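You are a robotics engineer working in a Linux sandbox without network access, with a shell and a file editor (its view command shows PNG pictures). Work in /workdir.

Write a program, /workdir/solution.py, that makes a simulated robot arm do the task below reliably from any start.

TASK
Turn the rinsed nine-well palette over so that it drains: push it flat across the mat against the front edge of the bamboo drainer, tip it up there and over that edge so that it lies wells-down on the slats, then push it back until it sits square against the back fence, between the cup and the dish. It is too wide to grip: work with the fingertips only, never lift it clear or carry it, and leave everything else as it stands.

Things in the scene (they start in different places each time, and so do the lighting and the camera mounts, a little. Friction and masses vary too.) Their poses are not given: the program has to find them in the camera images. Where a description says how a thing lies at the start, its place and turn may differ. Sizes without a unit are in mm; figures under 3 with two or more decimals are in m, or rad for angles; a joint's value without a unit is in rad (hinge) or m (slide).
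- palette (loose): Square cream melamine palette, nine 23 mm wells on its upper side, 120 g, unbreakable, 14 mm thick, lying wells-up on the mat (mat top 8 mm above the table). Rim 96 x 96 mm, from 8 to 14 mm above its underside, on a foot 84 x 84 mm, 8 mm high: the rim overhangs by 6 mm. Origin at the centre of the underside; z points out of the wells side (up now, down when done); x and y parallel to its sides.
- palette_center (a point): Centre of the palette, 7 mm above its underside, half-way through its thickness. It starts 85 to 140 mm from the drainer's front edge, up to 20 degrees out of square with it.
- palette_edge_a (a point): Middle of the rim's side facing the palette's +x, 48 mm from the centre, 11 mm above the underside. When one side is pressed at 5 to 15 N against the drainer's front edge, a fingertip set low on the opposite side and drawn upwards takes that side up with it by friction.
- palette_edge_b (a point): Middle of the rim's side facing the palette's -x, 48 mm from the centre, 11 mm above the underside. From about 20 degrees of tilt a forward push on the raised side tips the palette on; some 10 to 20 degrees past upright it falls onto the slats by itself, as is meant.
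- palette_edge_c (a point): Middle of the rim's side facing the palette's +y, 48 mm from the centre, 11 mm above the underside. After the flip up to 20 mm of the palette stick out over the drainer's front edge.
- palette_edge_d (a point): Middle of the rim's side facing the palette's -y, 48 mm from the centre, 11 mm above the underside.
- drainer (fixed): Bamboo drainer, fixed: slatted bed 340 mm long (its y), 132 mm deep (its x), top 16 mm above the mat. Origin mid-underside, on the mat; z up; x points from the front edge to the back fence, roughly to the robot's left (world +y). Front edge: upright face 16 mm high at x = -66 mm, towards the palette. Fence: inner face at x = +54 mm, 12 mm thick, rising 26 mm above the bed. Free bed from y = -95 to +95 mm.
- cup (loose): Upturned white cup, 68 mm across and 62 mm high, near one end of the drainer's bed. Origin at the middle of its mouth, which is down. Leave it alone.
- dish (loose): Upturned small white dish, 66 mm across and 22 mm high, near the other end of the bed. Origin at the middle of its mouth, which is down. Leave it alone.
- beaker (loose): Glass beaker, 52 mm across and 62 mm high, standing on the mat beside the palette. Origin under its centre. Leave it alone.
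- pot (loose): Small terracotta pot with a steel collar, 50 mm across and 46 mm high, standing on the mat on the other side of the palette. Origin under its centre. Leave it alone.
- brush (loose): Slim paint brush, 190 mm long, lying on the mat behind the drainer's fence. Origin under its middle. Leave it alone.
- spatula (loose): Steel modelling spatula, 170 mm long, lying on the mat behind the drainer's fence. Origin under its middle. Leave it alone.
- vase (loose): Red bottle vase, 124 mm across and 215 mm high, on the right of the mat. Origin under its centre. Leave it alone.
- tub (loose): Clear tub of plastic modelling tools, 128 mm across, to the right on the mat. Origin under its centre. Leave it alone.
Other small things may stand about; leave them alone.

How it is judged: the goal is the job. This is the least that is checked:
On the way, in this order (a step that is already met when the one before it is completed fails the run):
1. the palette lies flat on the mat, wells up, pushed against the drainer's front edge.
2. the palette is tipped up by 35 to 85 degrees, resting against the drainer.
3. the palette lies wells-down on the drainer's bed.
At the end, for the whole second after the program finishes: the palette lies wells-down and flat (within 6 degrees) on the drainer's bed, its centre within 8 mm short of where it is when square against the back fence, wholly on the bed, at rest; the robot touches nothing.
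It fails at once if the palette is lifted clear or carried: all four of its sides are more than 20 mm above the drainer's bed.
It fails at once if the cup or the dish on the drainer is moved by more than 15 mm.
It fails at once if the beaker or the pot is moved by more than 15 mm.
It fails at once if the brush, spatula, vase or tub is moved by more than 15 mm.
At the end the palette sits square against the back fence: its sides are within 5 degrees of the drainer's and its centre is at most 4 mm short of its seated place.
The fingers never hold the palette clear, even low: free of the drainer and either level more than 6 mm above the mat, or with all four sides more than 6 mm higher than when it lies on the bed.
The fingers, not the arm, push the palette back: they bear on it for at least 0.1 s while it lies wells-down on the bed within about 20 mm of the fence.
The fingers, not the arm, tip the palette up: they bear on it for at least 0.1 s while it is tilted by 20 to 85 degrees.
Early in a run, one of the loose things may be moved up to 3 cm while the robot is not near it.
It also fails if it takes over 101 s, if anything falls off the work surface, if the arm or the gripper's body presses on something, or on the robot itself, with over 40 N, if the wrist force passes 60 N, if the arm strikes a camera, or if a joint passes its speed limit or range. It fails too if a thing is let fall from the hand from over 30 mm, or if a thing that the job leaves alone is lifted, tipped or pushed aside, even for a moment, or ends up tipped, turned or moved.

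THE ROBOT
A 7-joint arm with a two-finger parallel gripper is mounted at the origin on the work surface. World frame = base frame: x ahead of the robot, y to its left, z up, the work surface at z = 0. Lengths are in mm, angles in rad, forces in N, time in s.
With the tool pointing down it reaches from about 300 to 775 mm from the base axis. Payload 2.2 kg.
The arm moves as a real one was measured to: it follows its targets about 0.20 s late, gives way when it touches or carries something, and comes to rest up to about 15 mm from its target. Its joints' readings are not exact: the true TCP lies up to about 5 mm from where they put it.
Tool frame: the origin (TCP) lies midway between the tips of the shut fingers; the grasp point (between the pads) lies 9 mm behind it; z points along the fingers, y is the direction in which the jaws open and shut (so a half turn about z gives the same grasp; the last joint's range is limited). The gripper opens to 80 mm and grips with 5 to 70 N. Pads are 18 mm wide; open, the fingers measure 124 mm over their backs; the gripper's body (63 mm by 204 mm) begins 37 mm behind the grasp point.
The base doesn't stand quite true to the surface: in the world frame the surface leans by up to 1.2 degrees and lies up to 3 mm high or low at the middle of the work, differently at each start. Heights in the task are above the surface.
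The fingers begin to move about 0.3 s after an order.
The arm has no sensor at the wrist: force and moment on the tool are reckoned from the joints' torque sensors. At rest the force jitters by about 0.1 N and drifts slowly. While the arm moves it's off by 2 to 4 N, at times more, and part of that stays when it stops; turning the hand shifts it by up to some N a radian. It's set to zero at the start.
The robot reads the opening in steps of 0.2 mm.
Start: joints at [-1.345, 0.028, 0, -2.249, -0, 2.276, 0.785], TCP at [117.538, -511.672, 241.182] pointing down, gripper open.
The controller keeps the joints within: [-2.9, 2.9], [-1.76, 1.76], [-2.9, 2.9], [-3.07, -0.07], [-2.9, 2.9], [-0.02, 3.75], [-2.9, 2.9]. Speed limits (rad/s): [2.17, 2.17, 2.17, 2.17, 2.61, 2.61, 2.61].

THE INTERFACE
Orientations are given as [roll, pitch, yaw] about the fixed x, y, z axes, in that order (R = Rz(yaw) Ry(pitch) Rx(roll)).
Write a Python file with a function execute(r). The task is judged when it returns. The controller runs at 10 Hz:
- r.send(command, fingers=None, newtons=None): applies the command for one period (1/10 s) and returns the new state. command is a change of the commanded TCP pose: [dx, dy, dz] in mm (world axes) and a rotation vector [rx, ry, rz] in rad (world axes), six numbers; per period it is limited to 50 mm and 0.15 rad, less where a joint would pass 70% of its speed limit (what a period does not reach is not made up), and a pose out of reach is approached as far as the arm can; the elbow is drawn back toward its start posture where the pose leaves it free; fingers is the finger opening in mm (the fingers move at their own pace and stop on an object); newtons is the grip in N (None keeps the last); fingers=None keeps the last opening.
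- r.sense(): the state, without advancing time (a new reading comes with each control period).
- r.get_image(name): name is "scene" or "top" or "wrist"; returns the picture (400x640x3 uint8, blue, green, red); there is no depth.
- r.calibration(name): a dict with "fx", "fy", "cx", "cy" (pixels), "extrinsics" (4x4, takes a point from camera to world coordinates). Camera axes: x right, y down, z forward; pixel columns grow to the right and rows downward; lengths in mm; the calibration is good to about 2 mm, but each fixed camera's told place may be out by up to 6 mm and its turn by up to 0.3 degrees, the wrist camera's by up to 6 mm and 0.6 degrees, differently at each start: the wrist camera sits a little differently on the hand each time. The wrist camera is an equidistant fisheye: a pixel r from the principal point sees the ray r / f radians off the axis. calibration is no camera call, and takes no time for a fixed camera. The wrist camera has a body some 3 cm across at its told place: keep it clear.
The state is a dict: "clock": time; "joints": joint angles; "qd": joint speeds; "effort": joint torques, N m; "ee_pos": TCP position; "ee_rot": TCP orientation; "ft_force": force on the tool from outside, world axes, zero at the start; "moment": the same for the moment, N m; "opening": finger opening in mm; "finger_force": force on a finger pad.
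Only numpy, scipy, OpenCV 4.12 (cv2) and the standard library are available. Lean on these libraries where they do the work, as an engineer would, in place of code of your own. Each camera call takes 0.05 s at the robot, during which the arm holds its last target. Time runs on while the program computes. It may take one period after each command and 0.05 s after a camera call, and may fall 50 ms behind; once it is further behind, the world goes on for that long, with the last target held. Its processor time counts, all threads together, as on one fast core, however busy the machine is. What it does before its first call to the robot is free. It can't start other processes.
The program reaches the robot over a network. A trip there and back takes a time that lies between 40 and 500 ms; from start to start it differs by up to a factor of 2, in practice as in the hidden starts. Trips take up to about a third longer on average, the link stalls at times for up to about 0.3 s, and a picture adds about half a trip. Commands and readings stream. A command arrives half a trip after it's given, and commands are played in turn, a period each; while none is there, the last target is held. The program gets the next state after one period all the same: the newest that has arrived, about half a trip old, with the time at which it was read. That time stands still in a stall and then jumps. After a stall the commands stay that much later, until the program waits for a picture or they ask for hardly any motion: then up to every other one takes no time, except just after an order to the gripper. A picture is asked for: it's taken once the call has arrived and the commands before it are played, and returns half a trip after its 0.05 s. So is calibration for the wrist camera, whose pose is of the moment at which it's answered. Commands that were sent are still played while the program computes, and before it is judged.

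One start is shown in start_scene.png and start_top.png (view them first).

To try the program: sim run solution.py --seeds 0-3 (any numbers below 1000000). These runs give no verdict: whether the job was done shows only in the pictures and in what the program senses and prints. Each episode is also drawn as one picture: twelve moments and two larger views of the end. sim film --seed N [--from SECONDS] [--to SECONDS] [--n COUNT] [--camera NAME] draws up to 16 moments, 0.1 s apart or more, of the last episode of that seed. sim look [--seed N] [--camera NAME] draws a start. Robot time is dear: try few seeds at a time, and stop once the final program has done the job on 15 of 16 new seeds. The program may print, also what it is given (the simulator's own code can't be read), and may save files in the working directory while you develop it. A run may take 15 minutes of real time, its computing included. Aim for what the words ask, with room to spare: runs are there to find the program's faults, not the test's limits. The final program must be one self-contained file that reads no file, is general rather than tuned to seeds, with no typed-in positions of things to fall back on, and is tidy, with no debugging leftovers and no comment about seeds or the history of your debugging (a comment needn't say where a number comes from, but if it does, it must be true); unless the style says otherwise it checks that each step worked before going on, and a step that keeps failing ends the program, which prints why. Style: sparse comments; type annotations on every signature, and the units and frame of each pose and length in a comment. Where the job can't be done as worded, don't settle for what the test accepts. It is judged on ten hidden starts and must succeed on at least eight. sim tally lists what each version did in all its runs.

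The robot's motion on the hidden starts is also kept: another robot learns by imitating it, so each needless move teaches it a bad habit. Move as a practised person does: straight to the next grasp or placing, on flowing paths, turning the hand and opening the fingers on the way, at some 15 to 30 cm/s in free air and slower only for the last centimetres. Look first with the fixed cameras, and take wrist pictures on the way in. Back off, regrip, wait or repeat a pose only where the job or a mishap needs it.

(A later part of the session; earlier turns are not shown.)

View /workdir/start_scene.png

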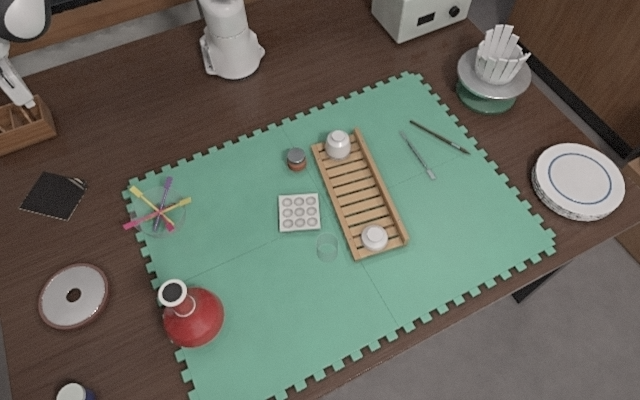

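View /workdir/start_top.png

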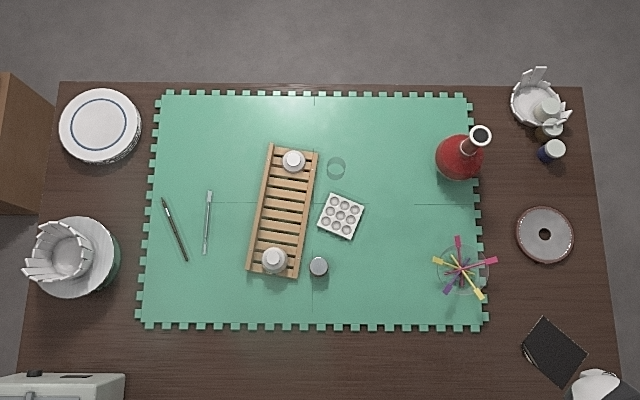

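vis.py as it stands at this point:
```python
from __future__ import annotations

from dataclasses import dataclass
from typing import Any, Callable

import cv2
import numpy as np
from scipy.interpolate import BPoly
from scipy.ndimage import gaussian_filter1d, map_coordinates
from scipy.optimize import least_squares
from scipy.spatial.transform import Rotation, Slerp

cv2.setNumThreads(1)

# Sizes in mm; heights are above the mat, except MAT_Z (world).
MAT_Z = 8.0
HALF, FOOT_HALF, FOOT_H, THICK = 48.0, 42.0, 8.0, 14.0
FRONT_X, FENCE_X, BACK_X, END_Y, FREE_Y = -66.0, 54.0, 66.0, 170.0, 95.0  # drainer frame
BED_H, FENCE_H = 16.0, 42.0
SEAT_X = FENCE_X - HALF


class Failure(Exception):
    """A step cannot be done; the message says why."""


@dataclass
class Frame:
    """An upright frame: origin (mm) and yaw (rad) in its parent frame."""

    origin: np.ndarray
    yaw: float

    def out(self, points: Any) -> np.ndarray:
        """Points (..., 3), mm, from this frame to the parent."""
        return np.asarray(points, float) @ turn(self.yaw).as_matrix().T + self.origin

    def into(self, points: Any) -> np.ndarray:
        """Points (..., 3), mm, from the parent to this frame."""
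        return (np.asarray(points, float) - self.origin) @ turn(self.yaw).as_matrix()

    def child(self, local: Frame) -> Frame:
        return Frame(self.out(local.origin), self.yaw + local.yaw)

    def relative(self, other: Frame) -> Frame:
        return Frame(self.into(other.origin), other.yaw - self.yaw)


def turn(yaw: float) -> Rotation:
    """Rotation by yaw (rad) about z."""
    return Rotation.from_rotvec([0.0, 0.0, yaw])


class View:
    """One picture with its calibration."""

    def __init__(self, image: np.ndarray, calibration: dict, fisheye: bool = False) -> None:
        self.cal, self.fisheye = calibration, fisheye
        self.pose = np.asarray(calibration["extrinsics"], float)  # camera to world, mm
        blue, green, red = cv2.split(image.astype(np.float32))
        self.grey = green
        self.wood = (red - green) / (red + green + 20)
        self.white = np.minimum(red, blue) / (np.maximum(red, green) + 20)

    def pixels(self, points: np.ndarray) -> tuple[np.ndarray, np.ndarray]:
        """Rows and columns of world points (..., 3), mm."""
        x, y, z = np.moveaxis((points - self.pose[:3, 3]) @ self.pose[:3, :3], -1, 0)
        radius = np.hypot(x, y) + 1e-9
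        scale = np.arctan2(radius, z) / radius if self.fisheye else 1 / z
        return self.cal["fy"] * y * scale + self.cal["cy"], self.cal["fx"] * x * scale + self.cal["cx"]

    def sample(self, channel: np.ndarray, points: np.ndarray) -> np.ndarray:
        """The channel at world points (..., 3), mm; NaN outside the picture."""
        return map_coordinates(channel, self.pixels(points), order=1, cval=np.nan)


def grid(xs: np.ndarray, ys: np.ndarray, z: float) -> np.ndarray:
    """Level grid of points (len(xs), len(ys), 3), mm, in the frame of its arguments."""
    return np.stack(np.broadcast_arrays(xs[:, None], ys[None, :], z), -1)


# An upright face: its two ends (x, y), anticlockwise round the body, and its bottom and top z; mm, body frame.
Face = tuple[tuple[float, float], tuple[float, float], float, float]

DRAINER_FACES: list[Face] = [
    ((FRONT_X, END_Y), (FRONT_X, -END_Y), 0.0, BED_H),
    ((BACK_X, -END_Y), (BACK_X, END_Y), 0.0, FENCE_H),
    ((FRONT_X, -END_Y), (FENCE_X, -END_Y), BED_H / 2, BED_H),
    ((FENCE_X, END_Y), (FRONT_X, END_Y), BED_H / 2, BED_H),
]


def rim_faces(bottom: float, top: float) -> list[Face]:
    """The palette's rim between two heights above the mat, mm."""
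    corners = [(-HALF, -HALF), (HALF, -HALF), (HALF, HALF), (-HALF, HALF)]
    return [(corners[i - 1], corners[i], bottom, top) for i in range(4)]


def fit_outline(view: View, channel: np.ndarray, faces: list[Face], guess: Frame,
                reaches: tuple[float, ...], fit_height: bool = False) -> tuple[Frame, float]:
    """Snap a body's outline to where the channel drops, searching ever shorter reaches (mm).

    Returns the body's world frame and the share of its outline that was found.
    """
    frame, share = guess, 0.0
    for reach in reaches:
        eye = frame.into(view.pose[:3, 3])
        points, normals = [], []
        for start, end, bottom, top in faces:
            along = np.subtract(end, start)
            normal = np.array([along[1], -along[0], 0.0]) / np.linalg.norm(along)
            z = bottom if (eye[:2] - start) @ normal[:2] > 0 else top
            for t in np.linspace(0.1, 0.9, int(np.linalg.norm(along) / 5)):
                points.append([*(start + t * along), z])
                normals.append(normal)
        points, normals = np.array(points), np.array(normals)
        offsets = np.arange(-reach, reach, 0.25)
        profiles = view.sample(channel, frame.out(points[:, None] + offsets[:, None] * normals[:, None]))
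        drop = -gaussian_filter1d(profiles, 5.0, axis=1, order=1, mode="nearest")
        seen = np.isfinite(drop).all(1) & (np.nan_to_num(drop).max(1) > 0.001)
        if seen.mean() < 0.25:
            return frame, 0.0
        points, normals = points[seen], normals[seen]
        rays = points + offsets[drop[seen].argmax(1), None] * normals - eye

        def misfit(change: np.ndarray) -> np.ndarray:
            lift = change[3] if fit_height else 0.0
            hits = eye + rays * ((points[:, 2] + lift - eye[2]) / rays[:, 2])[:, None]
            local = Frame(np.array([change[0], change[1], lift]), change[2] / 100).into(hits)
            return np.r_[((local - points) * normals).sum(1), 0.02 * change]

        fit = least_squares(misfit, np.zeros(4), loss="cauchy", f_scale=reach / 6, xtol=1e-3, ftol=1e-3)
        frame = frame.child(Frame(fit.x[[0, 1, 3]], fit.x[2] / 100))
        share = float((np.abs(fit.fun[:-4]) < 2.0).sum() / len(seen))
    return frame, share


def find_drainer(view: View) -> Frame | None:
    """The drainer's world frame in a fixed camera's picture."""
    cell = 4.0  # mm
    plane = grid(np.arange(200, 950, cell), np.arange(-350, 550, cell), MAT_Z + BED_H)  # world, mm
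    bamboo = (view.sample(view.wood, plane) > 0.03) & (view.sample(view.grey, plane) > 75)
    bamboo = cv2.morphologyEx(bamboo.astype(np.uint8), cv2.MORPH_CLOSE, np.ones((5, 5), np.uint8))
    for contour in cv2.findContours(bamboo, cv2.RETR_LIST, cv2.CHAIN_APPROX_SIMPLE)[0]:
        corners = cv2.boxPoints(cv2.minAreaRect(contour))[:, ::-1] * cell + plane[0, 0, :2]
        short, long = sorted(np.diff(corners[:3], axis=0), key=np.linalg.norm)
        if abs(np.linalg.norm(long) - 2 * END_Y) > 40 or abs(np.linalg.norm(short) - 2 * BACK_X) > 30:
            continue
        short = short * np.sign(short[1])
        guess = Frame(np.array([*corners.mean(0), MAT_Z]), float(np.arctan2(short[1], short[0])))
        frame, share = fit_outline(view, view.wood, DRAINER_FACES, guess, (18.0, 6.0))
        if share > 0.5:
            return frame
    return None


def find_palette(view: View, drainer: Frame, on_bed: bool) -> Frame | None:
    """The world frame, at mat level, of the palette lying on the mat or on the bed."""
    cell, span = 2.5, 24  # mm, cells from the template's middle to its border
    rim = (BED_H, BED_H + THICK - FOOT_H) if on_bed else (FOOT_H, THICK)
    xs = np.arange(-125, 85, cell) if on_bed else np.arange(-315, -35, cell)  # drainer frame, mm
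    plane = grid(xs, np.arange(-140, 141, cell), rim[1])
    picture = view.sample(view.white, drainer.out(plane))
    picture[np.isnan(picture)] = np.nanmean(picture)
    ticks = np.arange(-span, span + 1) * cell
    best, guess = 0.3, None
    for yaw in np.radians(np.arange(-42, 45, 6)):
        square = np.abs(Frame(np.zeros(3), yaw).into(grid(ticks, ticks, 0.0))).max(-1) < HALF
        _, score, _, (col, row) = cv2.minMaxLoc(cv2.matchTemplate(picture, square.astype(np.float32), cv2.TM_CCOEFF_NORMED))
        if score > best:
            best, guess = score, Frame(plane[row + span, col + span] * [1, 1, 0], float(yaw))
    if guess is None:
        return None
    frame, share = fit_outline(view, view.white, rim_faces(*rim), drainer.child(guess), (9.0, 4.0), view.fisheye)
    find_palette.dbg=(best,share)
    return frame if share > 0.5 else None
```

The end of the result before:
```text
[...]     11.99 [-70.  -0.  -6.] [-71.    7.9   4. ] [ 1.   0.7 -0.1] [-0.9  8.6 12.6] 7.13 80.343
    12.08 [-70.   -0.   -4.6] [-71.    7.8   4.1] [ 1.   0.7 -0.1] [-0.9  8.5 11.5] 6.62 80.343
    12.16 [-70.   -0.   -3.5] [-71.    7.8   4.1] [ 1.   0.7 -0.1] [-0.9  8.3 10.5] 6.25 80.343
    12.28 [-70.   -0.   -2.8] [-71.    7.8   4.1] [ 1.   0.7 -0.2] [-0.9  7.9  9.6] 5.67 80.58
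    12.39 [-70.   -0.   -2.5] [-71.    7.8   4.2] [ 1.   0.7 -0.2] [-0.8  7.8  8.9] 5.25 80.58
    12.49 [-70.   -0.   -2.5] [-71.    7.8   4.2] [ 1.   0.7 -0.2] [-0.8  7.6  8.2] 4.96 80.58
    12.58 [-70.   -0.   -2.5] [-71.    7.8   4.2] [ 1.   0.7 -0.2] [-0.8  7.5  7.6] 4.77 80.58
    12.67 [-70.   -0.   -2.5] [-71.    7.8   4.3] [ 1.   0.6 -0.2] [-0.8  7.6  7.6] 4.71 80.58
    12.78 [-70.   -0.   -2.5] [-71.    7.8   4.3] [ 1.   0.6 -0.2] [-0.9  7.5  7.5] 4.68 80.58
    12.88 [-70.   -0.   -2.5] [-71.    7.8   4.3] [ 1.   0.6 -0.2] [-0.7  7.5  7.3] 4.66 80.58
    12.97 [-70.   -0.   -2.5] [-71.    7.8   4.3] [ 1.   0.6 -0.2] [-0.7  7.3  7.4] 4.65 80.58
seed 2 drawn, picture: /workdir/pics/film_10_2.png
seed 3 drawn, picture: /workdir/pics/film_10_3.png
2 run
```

```bash
cd /workdir; cat > t2.py <<'E'
from vis import *
import pickle,glob
np.set_printoptions(precision=2,suppress=True)
def T(s):
    M=np.eye(4);M[:3,:3]=Rotation.from_euler('xyz',s['ee_rot']).as_matrix();M[:3,3]=s['ee_pos'];return M
rows=[]
for f in sorted(glob.glob('data/e1_*')):
    s0,wc,pics,D,P=pickle.load(open(f,'rb'));D=Frame(*D);P=Frame(*P)
    H=np.linalg.inv(T(s0))@wc['extrinsics'];print(H[:3,3],Rotation.from_matrix(H[:3,:3]).as_euler('xyz',degrees=True))
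    o=[]
    for im,s,c,s2 in pics:
        H=np.linalg.inv(T(s2))@c['extrinsics'];print(' ',H[:3,3],Rotation.from_matrix(H[:3,:3]).as_euler('xyz',degrees=True),s['clock'],s2['clock'],s['ee_pos'],s2['ee_pos'])
        c=dict(c,extrinsics=T(s)@np.linalg.inv(T(s0))@wc['extrinsics'])
        v=View(im,c,True);Q=find_palette(v,D,False)
        if Q: q=P.relative(Q);print('   pal',q.origin,np.degrees(q.yaw),find_palette.dbg)
        im=im.copy()
        for p in ([0,40,0],[0,-40,0],[9,40,0],[-9,40,0],[9,-40,0],[-9,-40,0],[9,40,-18],[9,-40,-18]):
            rr,cc=v.pixels((T(s)@np.r_[p,1])[:3]);cv2.circle(im,(int(cc),int(rr)),1,(0,0,255),-1)
        o.append(im)
    rows.append(np.hstack(o))
cv2.imwrite('pics/t.png',np.vstack(rows))
o=[]
for i in range(8):
    d=pickle.load(open(f'data/s{i}.pkl','rb'));im,c=d['wrist'];v=View(im,c,True)
    H=np.linalg.inv(T(d['s']))@c['extrinsics'];print(H[:3,3],Rotation.from_matrix(H[:3,:3]).as_euler('xyz',degrees=True),d['s']['opening'])
    im=cv2.resize(im,None,fx=4,fy=4,interpolation=cv2.INTER_CUBIC)
    for p in ([0,40,0],[0,-40,0],[9,40,0],[-9,40,0],[9,-40,0],[-9,-40,0],[9,40,-18],[9,-40,-18]):
        rr,cc=v.pixels((T(d['s'])@np.r_[p,1])[:3]);cv2.circle(im,(int(cc*4+2),int(rr*4+2)),3,(0,0,255),-1)
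    o.append(np.hstack([im[1120:1600,360:840],im[1120:1600,1520:2000]]))
cv2.imwrite('pics/t2.png',np.vstack([np.hstack(o[i:i+2]) for i in (0,2,4)]))
E
python3 t2.py
```

View /workdir/pics/t.png

View /workdir/pics/t2.png

View /workdir/pics/film_10_3.png

```text
[ 75.54   9.62 -93.03] [-20.11  -0.02  90.03]
  [ 75.54   9.6  -93.03] [-20.11  -0.02  90.02] 4.1833 4.3083 [474.96  15.56  85.64] [477.3   16.1   79.39]
   pal [ -1.61   7.56 -11.71] 0.42461087751658505 (0.7437373995780945, 1.0)
  [ 75.54   9.59 -93.03] [-20.11  -0.01  90.02] 6.5583 6.6917 [480.89  19.36  36.41] [481.02  19.29  36.57]
   pal [-2.42  8.98  1.63] 0.9726745290435846 (0.6625974178314209, 0.9473684210526315)
  [ 75.54   9.61 -93.03] [-20.11  -0.01  90.03] 9.25 9.3833 [479.57  20.2   24.44] [479.59  20.19  24.45]
   pal [-2.3   9.24  1.51] 0.8114664021558308 (0.583358645439148, 0.8552631578947368)
[ 75.54   9.6  -93.04] [-20.11  -0.01  90.02]
  [ 75.53   9.6  -93.03] [-20.11  -0.01  90.02] 4.3417 4.5583 [625.92 -82.23  79.97] [626.16 -82.41  78.19]
   pal [  6.73  -0.14 -10.74] 0.5198722324596258 (0.8242133855819702, 1.0)
  [ 75.53   9.6  -93.04] [-20.11  -0.02  90.03] 6.9583 7.1667 [624.09 -84.8   36.07] [624.09 -84.79  36.03]
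   pal [ 4.23 -1.11  3.29] 0.7115367111898367 (0.7353333234786987, 0.9473684210526315)
  [ 75.54   9.6  -93.04] [-20.11  -0.02  90.03] 10.6833 10.8833 [623.14 -84.66  23.77] [623.15 -84.67  23.77]
   pal [ 4.29 -1.19  3.82] 1.1938224599051286 (0.6773830652236938, 0.9078947368421053)
[ 75.54   9.61 -93.04] [-20.11  -0.02  90.02] 80.58
[ 75.54   9.61 -93.04] [-20.11  -0.02  90.03] 80.58
[ 75.54   9.62 -93.03] [-20.11  -0.02  90.03] 80.58
[ 75.54   9.6  -93.04] [-20.11  -0.01  90.02] 80.58
[ 75.53   9.62 -93.04] [-20.11  -0.01  90.03] 80.58
[ 75.55   9.61 -93.04] [-20.11  -0.01  90.03] 80.58
[ 75.54   9.6  -93.04] [-20.11  -0.02  90.03] 80.58
[ 75.54   9.61 -93.05] [-20.11  -0.01  90.02] 80.58
```

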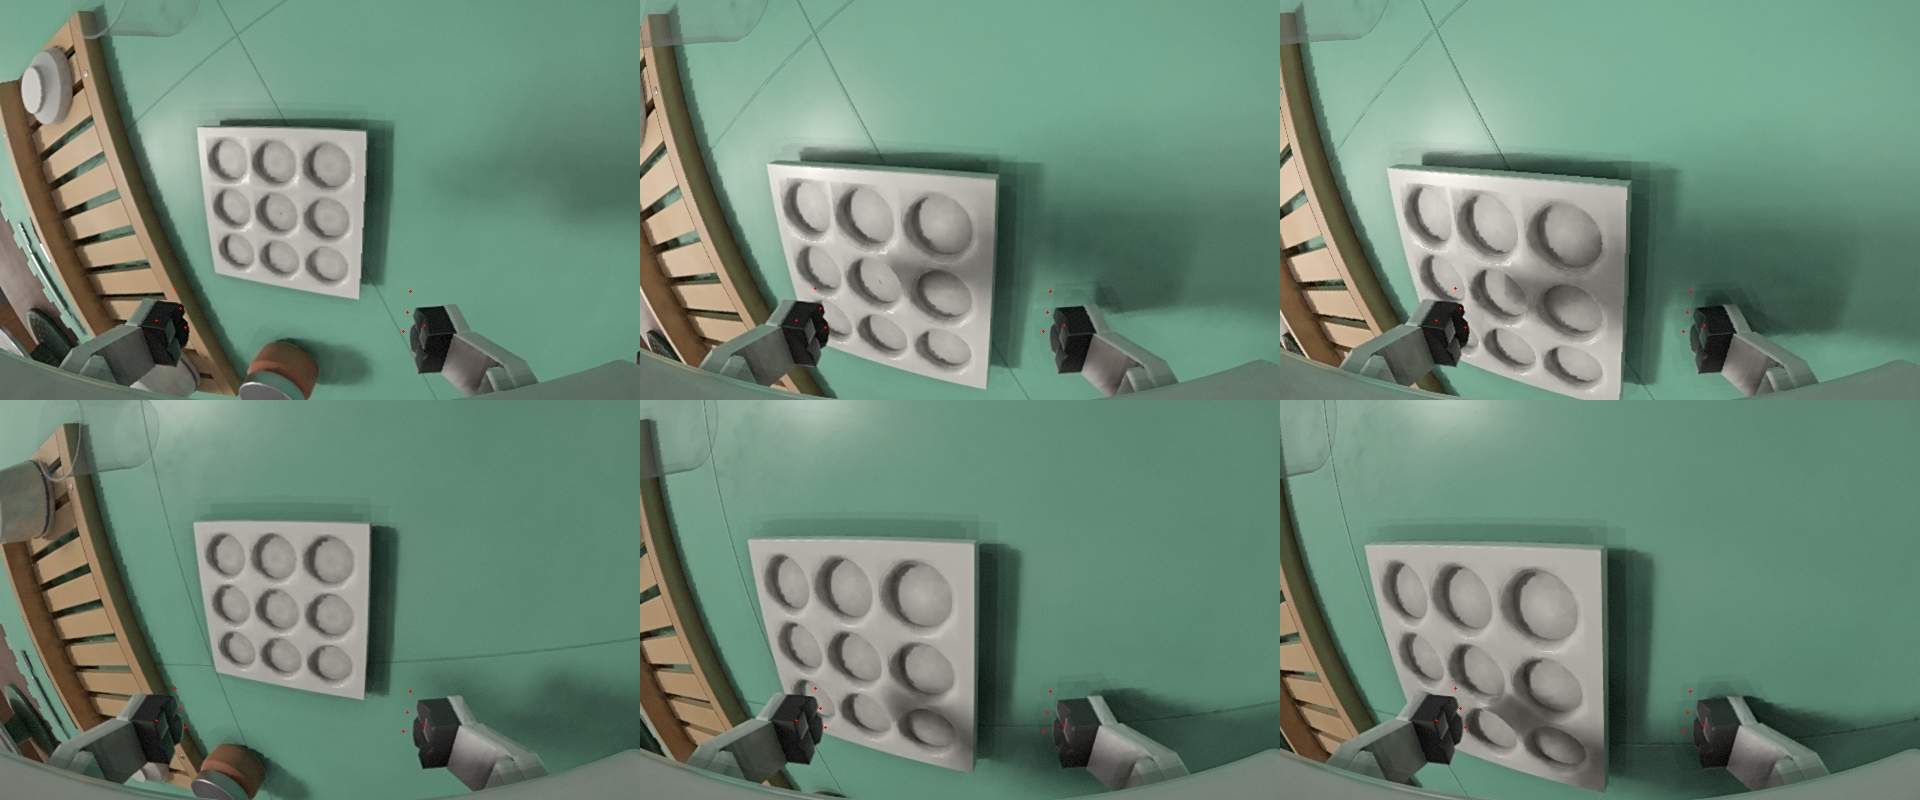

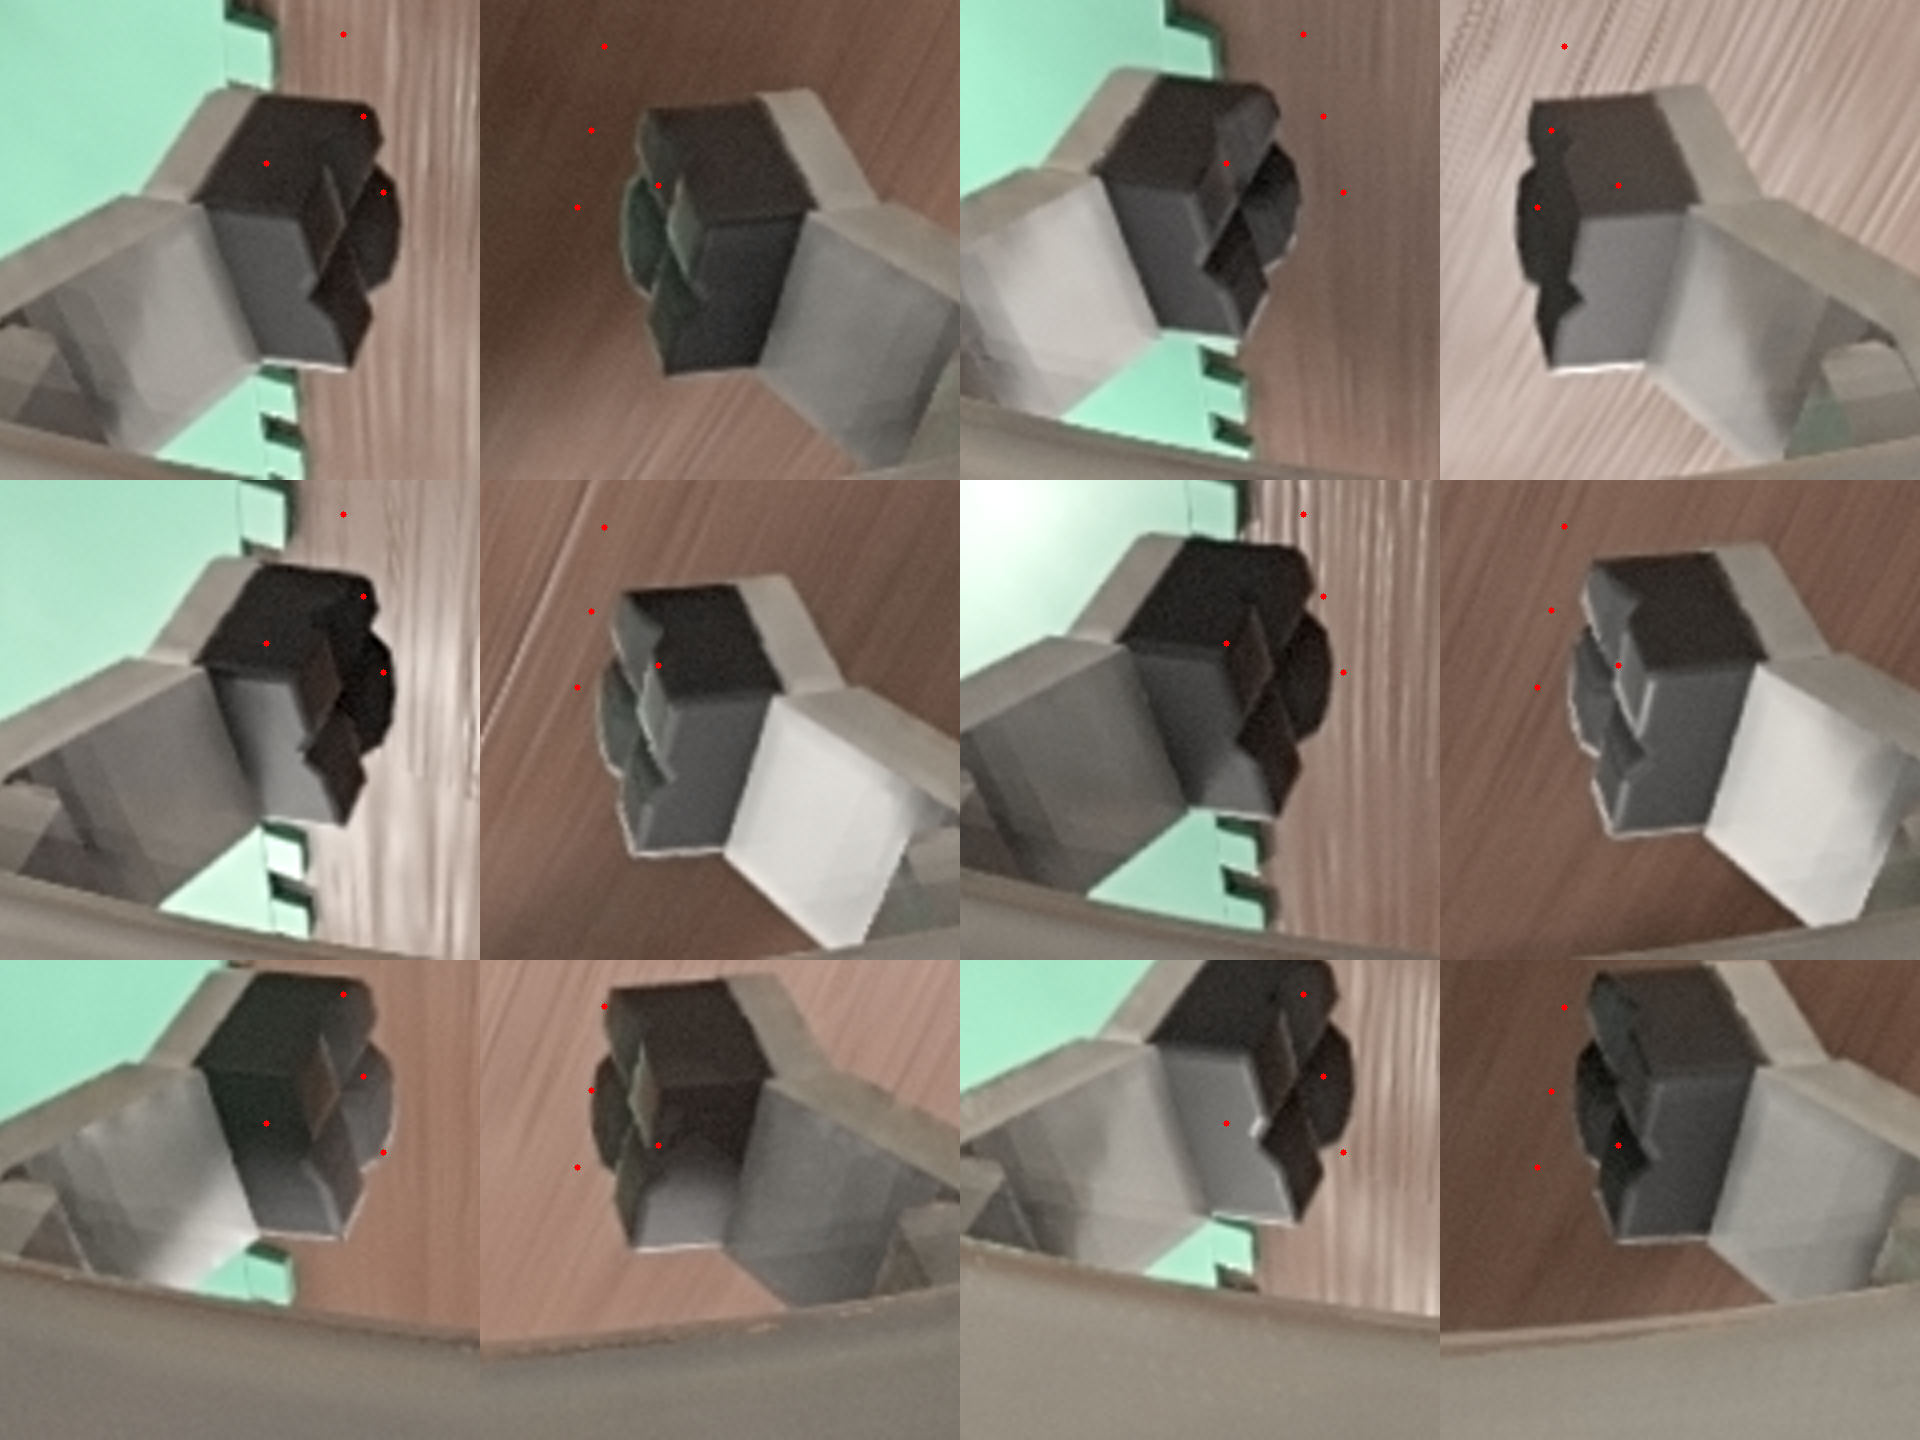

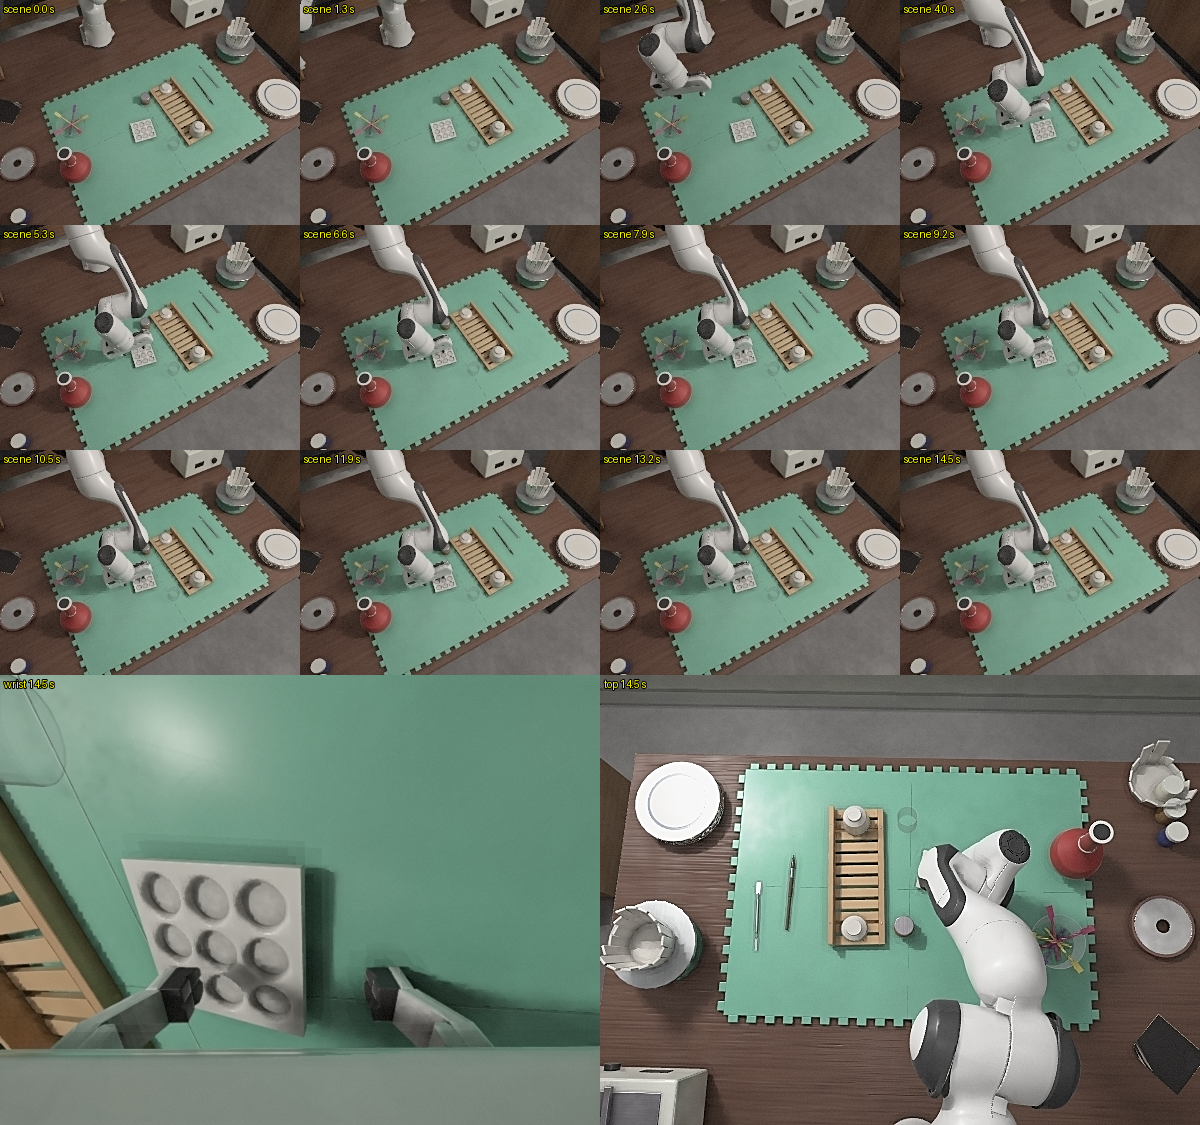

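```bash
cd /workdir; python3 - <<'E'
s=open('vis.py').read().replace("    find_palette.dbg=(best,share)\n","")
s='''"""Turn the palette over onto the drainer and seat it against the fence.

The hand stays open, its jaws in line with the push, and leans back: the pad of the rear finger does
all the work while the front finger passes above, and the wide body keeps clear of the things alongside.
"""
'''+s
s=s.replace('''SEAT_X = FENCE_X - HALF
''','''SEAT_X = FENCE_X - HALF

PERIOD = 0.1  # s
TIP = np.array([0.0, 40.0, 0.0])  # lower edge of the rear pad; tool frame, mm
LEAN = np.radians(18.0)
HEEL = 4.0  # mm by which the leaning finger's back reaches below TIP
GAP = 17.0  # mm from TIP to the rim before a push
FREE_SPEED, PUSH_SPEED, FEEL_SPEED = 280.0, 70.0, 20.0  # mm/s
ACCELERATION = 450.0  # mm/s^2
TRIES = 3
''')
s+='''

def mean_frame(frames: list[Frame]) -> Frame:
    return Frame(np.mean([f.origin for f in frames], 0), float(np.mean([f.yaw for f in frames])))


def survey(r: Any) -> tuple[Frame, Frame]:
    """World frames of the drainer and the palette, from the fixed cameras."""
    for _ in range(TRIES):
        drainers, palettes = [], []
        for name in ("scene", "top"):
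            view = View(r.get_image(name), r.calibration(name))
            if drainer := find_drainer(view):
                drainers.append(drainer)
                if palette := find_palette(view, drainer, on_bed=False):
                    palettes.append(drainer.relative(palette))
        if palettes:
            drainer = mean_frame(drainers)
            return drainer, drainer.child(palettes[-1])
    raise Failure("the fixed cameras do not show the drainer with the palette in front of it")


# A stance is [x, y, z, heading, lean]: TIP in the world (mm), world yaw of the push and backward lean (rad).
def stance(frame: Frame, x: float, y: float, z: float, lean: float = LEAN) -> np.ndarray:
    """The stance that pushes along a frame's x axis from a point in that frame, mm."""
    return np.array([*frame.out([x, y, z]), frame.yaw, lean])


def hand_rotation(heading: float, lean: float) -> Rotation:
    """Tool-to-world rotation for a stance's angles, rad."""
    return Rotation.from_euler("xyz", [np.pi + lean, 0.0, heading - np.pi / 2])


def curve(*controls: np.ndarray) -> np.ndarray:
    """Stances along the Bezier curve with these control stances."""
    return BPoly(np.array(controls)[:, None], [0, 1])(np.linspace(0, 1, 200))


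def paced(path: np.ndarray, speed: float, first: float = 0.0, last: float = 0.0) -> np.ndarray:
    """One row per period along a path of stances, given its top, first and last speed, mm/s."""
    length = np.r_[0, np.cumsum(np.linalg.norm(np.diff(path[:, :3], axis=0), axis=1))]
    marks = np.linspace(0, length[-1], 500)
    squares = np.minimum(first**2 + 2 * ACCELERATION * marks, last**2 + 2 * ACCELERATION * marks[::-1])
    speeds = np.minimum(speed, np.sqrt(squares))
    times = np.r_[0, np.cumsum(2 * np.diff(marks) / (speeds[1:] + speeds[:-1]))]
    ticks = np.linspace(0, times[-1], int(np.ceil(times[-1] / PERIOD)) + 1)[1:]
    return np.column_stack([np.interp(np.interp(ticks, times, marks), length, column) for column in path.T])


class Arm:
    """Streams stances to the robot and trims away the arm's steady offset from its path."""

    def __init__(self, r: Any) -> None:
        self.r = r
        self.lens = r.calibration("wrist")
        self.state = r.sense()
        self.mount = np.linalg.inv(self.tool()) @ self.lens["extrinsics"]  # camera to tool, mm
        self.sent_position = self.tool()[:3, 3]  # commanded TCP; world, mm
        self.sent_rotation = Rotation.from_matrix(self.tool()[:3, :3])
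        self.stance = np.array([*self.tip(), self.state["ee_rot"][2] + np.pi / 2, 0.0])
        self.trail = deque([self.tip()] * 8, maxlen=8)  # latest wanted TIP positions; world, mm
        self.trim = np.zeros(3)  # world, mm

    def tool(self) -> np.ndarray:
        """Measured tool-to-world transform, mm."""
        pose = np.eye(4)
        pose[:3, :3] = Rotation.from_euler("xyz", self.state["ee_rot"]).as_matrix()
        pose[:3, 3] = self.state["ee_pos"]
        return pose

    def tip(self) -> np.ndarray:
        """Measured TIP; world, mm."""
        return self.tool()[:3] @ np.r_[TIP, 1.0]

    def load(self) -> float:
        """Force on the working finger, N; with one finger loaded the robot reports half of it."""
        return 2.0 * self.state["finger_force"]

    def step(self, goal: np.ndarray, trim_gain: float = 0.0) -> None:
        """Command a stance for one period."""
        # The arm runs late, so its offset is taken from the nearest point of the recent path.
        trail = np.array(self.trail)[:-1]
        offsets = np.linspace(trail[:-1], trail[1:], 20).reshape(-1, 3) - self.tip()
        offset = offsets[np.linalg.norm(offsets, axis=1).argmin()]
        self.trim = np.clip(self.trim + trim_gain * offset, -15.0, 15.0)
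        rotation = hand_rotation(*goal[3:5])
        position = goal[:3] + self.trim - rotation.apply(TIP)
        change = np.r_[position - self.sent_position, (rotation * self.sent_rotation.inv()).as_rotvec()]
        self.state = self.r.send(change)
        self.sent_position, self.sent_rotation, self.stance = position, rotation, goal[:5]
        self.trail.append(goal[:3])

    def follow(self, stances: np.ndarray, trim_gain: float = 0.0, stop: Callable[[], bool] | None = None) -> bool:
        """Play one stance per period; True if the stop condition ended the move."""
        for goal in stances:
            self.step(goal, trim_gain)
            if stop and stop():
                return True
        return False

    def picture(self) -> View:
        image = self.r.get_image("wrist")
        self.state = self.r.sense()
        return View(image, {**self.lens, "extrinsics": self.tool() @ self.mount}, fisheye=True)


def up(height: float) -> np.ndarray:
    """Change of stance that raises it by a height, mm."""
    return np.array([0.0, 0.0, height, 0.0, 0.0])


def look(arm: Arm, drainer: Frame, expect_on_bed: bool) -> tuple[Frame, Frame, bool]:
    """World frames of drainer and palette from the wrist camera, and whether the palette is on the bed."""
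    for _ in range(TRIES):
        view = arm.picture()
        for on_bed in (expect_on_bed, not expect_on_bed):
            if not (palette := find_palette(view, drainer, on_bed)):
                continue
            guess = Frame(np.r_[drainer.origin[:2], palette.origin[2]], drainer.yaw)
            seen, share = fit_outline(view, view.wood, [FRONT_FACE], guess, (18.0, 5.0))
            if share > 0.3:
                seen.origin[2] = palette.origin[2] = drainer.origin[2]
                return seen, palette, on_bed
    raise Failure("the palette is not seen lying flat, on the mat or on the bed")


def plan_push(drainer: Frame, palette: Frame, goal_x: float) -> tuple[list[Frame], float]:
    """World frames through which the palette arrives square at goal_x (drainer frame, mm).

    Also returns where to push it (palette y, mm): off centre, to steer it towards the middle of the bed.
    """
    axle = 37.0  # mm ahead of its centre, the point about which the pushed palette swings
    start = drainer.relative(palette)
    x, y, _ = start.origin
    travel = max(goal_x - x, 3.0)
    done = np.linspace(0, travel, 60)
    yaws = start.yaw * np.clip(1 - done / min(0.95 * travel, 65.0), 0, 1) ** 1.3
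    ys = y + axle * (np.sin(start.yaw) - np.sin(yaws)) + cumulative_trapezoid(np.tan(yaws), done, initial=0)
    drift = np.clip((np.clip(ys[-1], -12.0, 12.0) - ys[-1]) / max(travel, 30.0), -0.22, 0.22)
    frames = [Frame(np.array([x + d, side + drift * d, 0.0]), yaw) for d, side, yaw in zip(done, ys, yaws)]
    return [drainer.child(frame) for frame in frames], float(-HALF * drift)


def push(arm: Arm, frames: list[Frame], side: float, height: float, newtons: float) -> float:
    """Push the palette through its world frames, TIP at (y, z) = (side, height) mm in them, up to a stop.

    Returns how far beyond the last frame it stopped, mm.
    """
    path = np.array([arm.stance] + [stance(frame, -HALF, side, height) for frame in frames])
    beyond = np.array([path[-1], stance(frames[-1], -HALF + 40.0, side, height)])
    stances = np.vstack([paced(path, PUSH_SPEED, FEEL_SPEED, FEEL_SPEED), paced(beyond, FEEL_SPEED, FEEL_SPEED)])
    loads: deque[float] = deque([0.0], maxlen=2)

    def blocked() -> bool:
        loads.append(arm.load())
        return min(loads) > newtons and turn(-arm.stance[3]).apply(arm.state["ft_force"])[0] < -0.5 * newtons

    if not arm.follow(stances, TRIM_GAIN, blocked):
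        return np.inf
    return float(frames[-1].into(arm.tip())[0] + HALF)


def approach(arm: Arm, palette: Frame) -> None:
    """Swing in, high over the tub, to hover behind the palette."""
    hover = stance(palette, -HALF - GAP, 0.0, HOVER)
    arm.follow(paced(curve(arm.stance, hover + up(190.0), hover + up(110.0), hover), FREE_SPEED))


def push_to_drainer(arm: Arm, drainer: Frame, palette: Frame) -> bool:
    """Feel for the mat behind the palette, which sets the height of both frames, and push it to the front edge."""
    side = plan_push(drainer, palette, FRONT_X - HALF)[1]
    low = stance(palette, -HALF - GAP, side, HEEL + 6.0)
    descent = np.vstack([paced(curve(arm.stance, low + up(25.0), low + up(15.0), low), FREE_SPEED, last=FEEL_SPEED),
                         paced(curve(low, low + up(-30.0)), FEEL_SPEED, FEEL_SPEED)])
    touched = arm.follow(descent, TRIM_GAIN, lambda: arm.load() > 0.5)
    mat_z = arm.tip()[2] - HEEL
    if not touched or abs(mat_z - MAT_Z) > 11.0:
        print("The fingertip did not find the mat behind the palette.")
        return False
    drainer.origin[2] = palette.origin[2] = mat_z
    arm.stance = stance(palette, -HALF - GAP, side, SKIM)
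    if abs(push(arm, *plan_push(drainer, palette, FRONT_X - HALF), SKIM, 5.0)) > 14.0:
        print("The palette did not stop at the drainer's front edge.")
        return False
    return True


def tip_over(arm: Arm, drainer: Frame) -> None:
    """Draw the pressed side up and over, bearing towards the pivot so that the tip stays under the rim."""
    x, y, _ = drainer.into(arm.tip())
    edge = drainer.child(Frame(np.array([x + 2 * HALF - 1.0, drainer.into(arm.stance[:3])[1], 0.0]), 0.0))
    rows = []
    for degrees in np.arange(0.0, 117.0):
        cos, sin = np.cos(np.radians(degrees)), np.sin(np.radians(degrees))
        reach = np.interp(degrees, [20, 55], [2 * HALF - 1.0, HALF + FOOT_HALF])
        depth = np.interp(degrees, [40, 75], [THICK - SKIM, THICK - FOOT_H])
        if degrees <= 90:  # the leading rim slides down the drainer's face
            pivot_z = max(THICK * cos - (HALF - FOOT_HALF) * sin, (THICK - FOOT_H) * cos)
        else:  # the wells side rolls over its top edge
            pivot_z, reach = BED_H, reach - BED_H
        lean = np.interp(degrees, [55, 110], [LEAN, LEAN / 3])
        goal = stance(edge, -reach * cos - depth * sin, 0.0, pivot_z + reach * sin - depth * cos, lean)
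        inward = turn(edge.yaw).apply([cos, 0.0, -sin])
        rows.append([*goal, *inward, np.interp(degrees, [15, 50, 115], [9.0, 6.0, 3.0])])
    squeeze = float(edge.into(arm.stance[:3])[0] + 2 * HALF - 1.0)  # mm by which the target lies inside the arc
    for row in paced(np.array(rows), PUSH_SPEED):
        squeeze = np.clip(squeeze + 0.15 * (row[8] - arm.load()), -5.0, 22.0)
        arm.step(row[:5] + np.r_[squeeze * row[5:8], 0.0, 0.0])
    hover = stance(edge, -BED_H - GAP - 3.0, 0.0, BED_H + HOVER)
    arm.follow(paced(curve(arm.stance, arm.stance + up(35.0), hover + up(70.0), hover), FREE_SPEED))


def push_to_fence(arm: Arm, drainer: Frame, palette: Frame) -> None:
    """Drop in behind the overturned palette and slide it home."""
    frames, side = plan_push(drainer, palette, SEAT_X)
    height = BED_H + HEEL + 3.0
    behind = stance(palette, -HALF - GAP, side, height)
    near = stance(palette, -HALF - GAP / 2, side, height)
    arm.follow(paced(curve(arm.stance, behind + up(10.0), behind, near), FREE_SPEED, last=FEEL_SPEED), TRIM_GAIN)
    push(arm, frames, side, height, 5.0)


def back_off(arm: Arm) -> None:
    """Leave backwards before rising, so that the pad does not drag the palette up."""
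    here = Frame(arm.tip(), arm.stance[3])
    back = stance(here, -GAP, 0.0, 0.0)
    arm.follow(paced(curve(arm.stance, back, back, stance(here, -GAP - 5.0, 0.0, HOVER)), FREE_SPEED))


def seated(drainer: Frame, palette: Frame) -> bool:
    local = drainer.relative(palette)
    return local.origin[0] > SEAT_X - 3.0 and abs(local.yaw) < np.radians(3.0)


def turn_palette(r: Any) -> None:
    arm = Arm(r)
    drainer, palette = survey(r)
    approach(arm, palette)
    drainer, palette, on_bed = look(arm, drainer, expect_on_bed=False)

    for _ in range(TRIES):
        pressed = push_to_drainer(arm, drainer, palette)
        if pressed:
            tip_over(arm, drainer)
        else:
            back_off(arm)
        drainer, palette, on_bed = look(arm, drainer, expect_on_bed=pressed)
        if on_bed:
            break
    else:
        raise Failure("the palette would not tip over onto the bed")

    for _ in range(TRIES):
        push_to_fence(arm, drainer, palette)
        back_off(arm)
        drainer, palette, on_bed = look(arm, drainer, expect_on_bed=True)
        if seated(drainer, palette):
            return
    raise Failure("the palette would not sit square against the fence")


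def execute(r: Any) -> None:
    try:
        turn_palette(r)
    except Failure as failure:
        print(f"Stopped: {failure}.")
    else:
        print("The palette lies wells-down against the fence.")
'''
s=s.replace("from dataclasses","from collections import deque\nfrom dataclasses").replace("from scipy.interpolate","from scipy.integrate import cumulative_trapezoid\nfrom scipy.interpolate").replace("Rotation, Slerp","Rotation")
s=s.replace("TRIES = 3\n","SKIM, HOVER = HEEL + 1.5, 45.0  # mm; TIP's height when pushing and when looking\nTRIM_GAIN = 0.12\nTRIES = 3\n")
s=s.replace("DRAINER_FACES: list","FRONT_FACE: Face = ((FRONT_X, FREE_Y), (FRONT_X, -END_Y), 0.0, BED_H)  # as far as the wrist camera sees it\nDRAINER_FACES: list")
open('solution.py','w').write(s)
E
cat > dbg_tail.py <<'E'

import pickle,sys
_L=[];_P=[];_K=[]
_step=Arm.step;_pic=Arm.picture;_look=look;_ex=execute;_sv=survey
def step(self,goal,g=0.0):
    _step(self,goal,g)
    f=sys._getframe(1)
    while f.f_code.co_name in('follow',):f=f.f_back
    _L.append((f.f_code.co_name,self.state['clock'],goal[:5].copy(),self.trim.copy(),self.tip(),self.load(),np.array(self.state['ft_force']),np.array(self.state['ee_rot'])))
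def pic(self):
    g=self.r
    class W:
        def get_image(s,n): s.im=g.get_image(n);return s.im
        def sense(s): return g.sense()
    self.r=w=W();v=_pic(self);self.r=g;_P.append((w.im,v.cal,self.state));return v
def _f(D,P):
    q=D.relative(P);return f"D {D.origin.round(1)} {np.degrees(D.yaw):.1f} rel {q.origin[:2].round(1)} {np.degrees(q.yaw):.1f}"
def look(a,d,expect_on_bed):
    o=_look(a,d,expect_on_bed);print(f"look t={a.state['clock']:.1f} n={len(_P)}",_f(*o[:2]),o[2]);_K.append((o[0].origin.copy(),o[0].yaw));return o
def survey(r):
    o=_sv(r);print('survey',_f(*o));_K.append((o[0].origin.copy(),o[0].yaw));return o
Arm.step=step;Arm.picture=pic
def execute(r):
    try:_ex(r)
    finally:
        n=f"{_K[0][0][0]:.0f}_{_K[0][0][1]:.0f}";print('log',n);pickle.dump((_L,_P,_K),open(f'data/log_{n}.pkl','wb'))
E
cat > run.sh <<'E'
cat solution.py dbg_tail.py $2 > dbg.py; sim run dbg.py --seeds $1 | tee last.txt
E
cat > show.py <<'E'
import pickle,sys
from solution import *
np.set_printoptions(precision=1,suppress=True,linewidth=200)
L,P,K=pickle.load(open(f'data/log_{sys.argv[1]}.pkl','rb'))
D=Frame(np.r_[K[1][0][:2],K[-1][0][2]],K[1][1]).child(Frame(np.array([-66.,0,0]),0))
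for n,t,g,tr,tip,l,f,e in L:
    if n!='approach':print(n[:9],f'{t:.2f}',D.into(g[:3]),turn(-D.yaw).apply(tr),D.into(tip),f'{l:.1f}',turn(-D.yaw).apply(f))
cv2.imwrite('pics/w.png',np.hstack([p[0] for p in P[:3]]))
E
bash run.sh 2
```

```text
seed 2: ran (13.88 s)
  peaks (forces smoothed over 0.04 s; joint_speed as a share of its limit): {'wrist_N': 11.12, 'joint_speed': 0.37}
  printed:
    survey D [543.2 215.    8. ] 78.4 rel [-172.6   11.3] -18.3
    look t=4.2 n=1 D [543. 214.   8.] 78.7 rel [-173.2   15.6] -17.8 False
    The palette did not stop at the drainer's front edge.
    look t=6.9 n=2 D [543.4 216.6   8.5] 79.9 rel [-174.7   20.7] -17.9 False
    The palette did not stop at the drainer's front edge.
    look t=9.6 n=3 D [543.1 215.    8.6] 79.8 rel [-173.7   19.6] -18.3 False
    The palette did not stop at the drainer's front edge.
    look t=12.5 n=4 D [543.1 215.1   8.6] 80.0 rel [-173.6   20.8] -18.2 False
    Stopped: the palette would not tip over onto the bed.
    log 543_215
seed 2 drawn, picture: /workdir/pics/film_11_2.png
1 run
```

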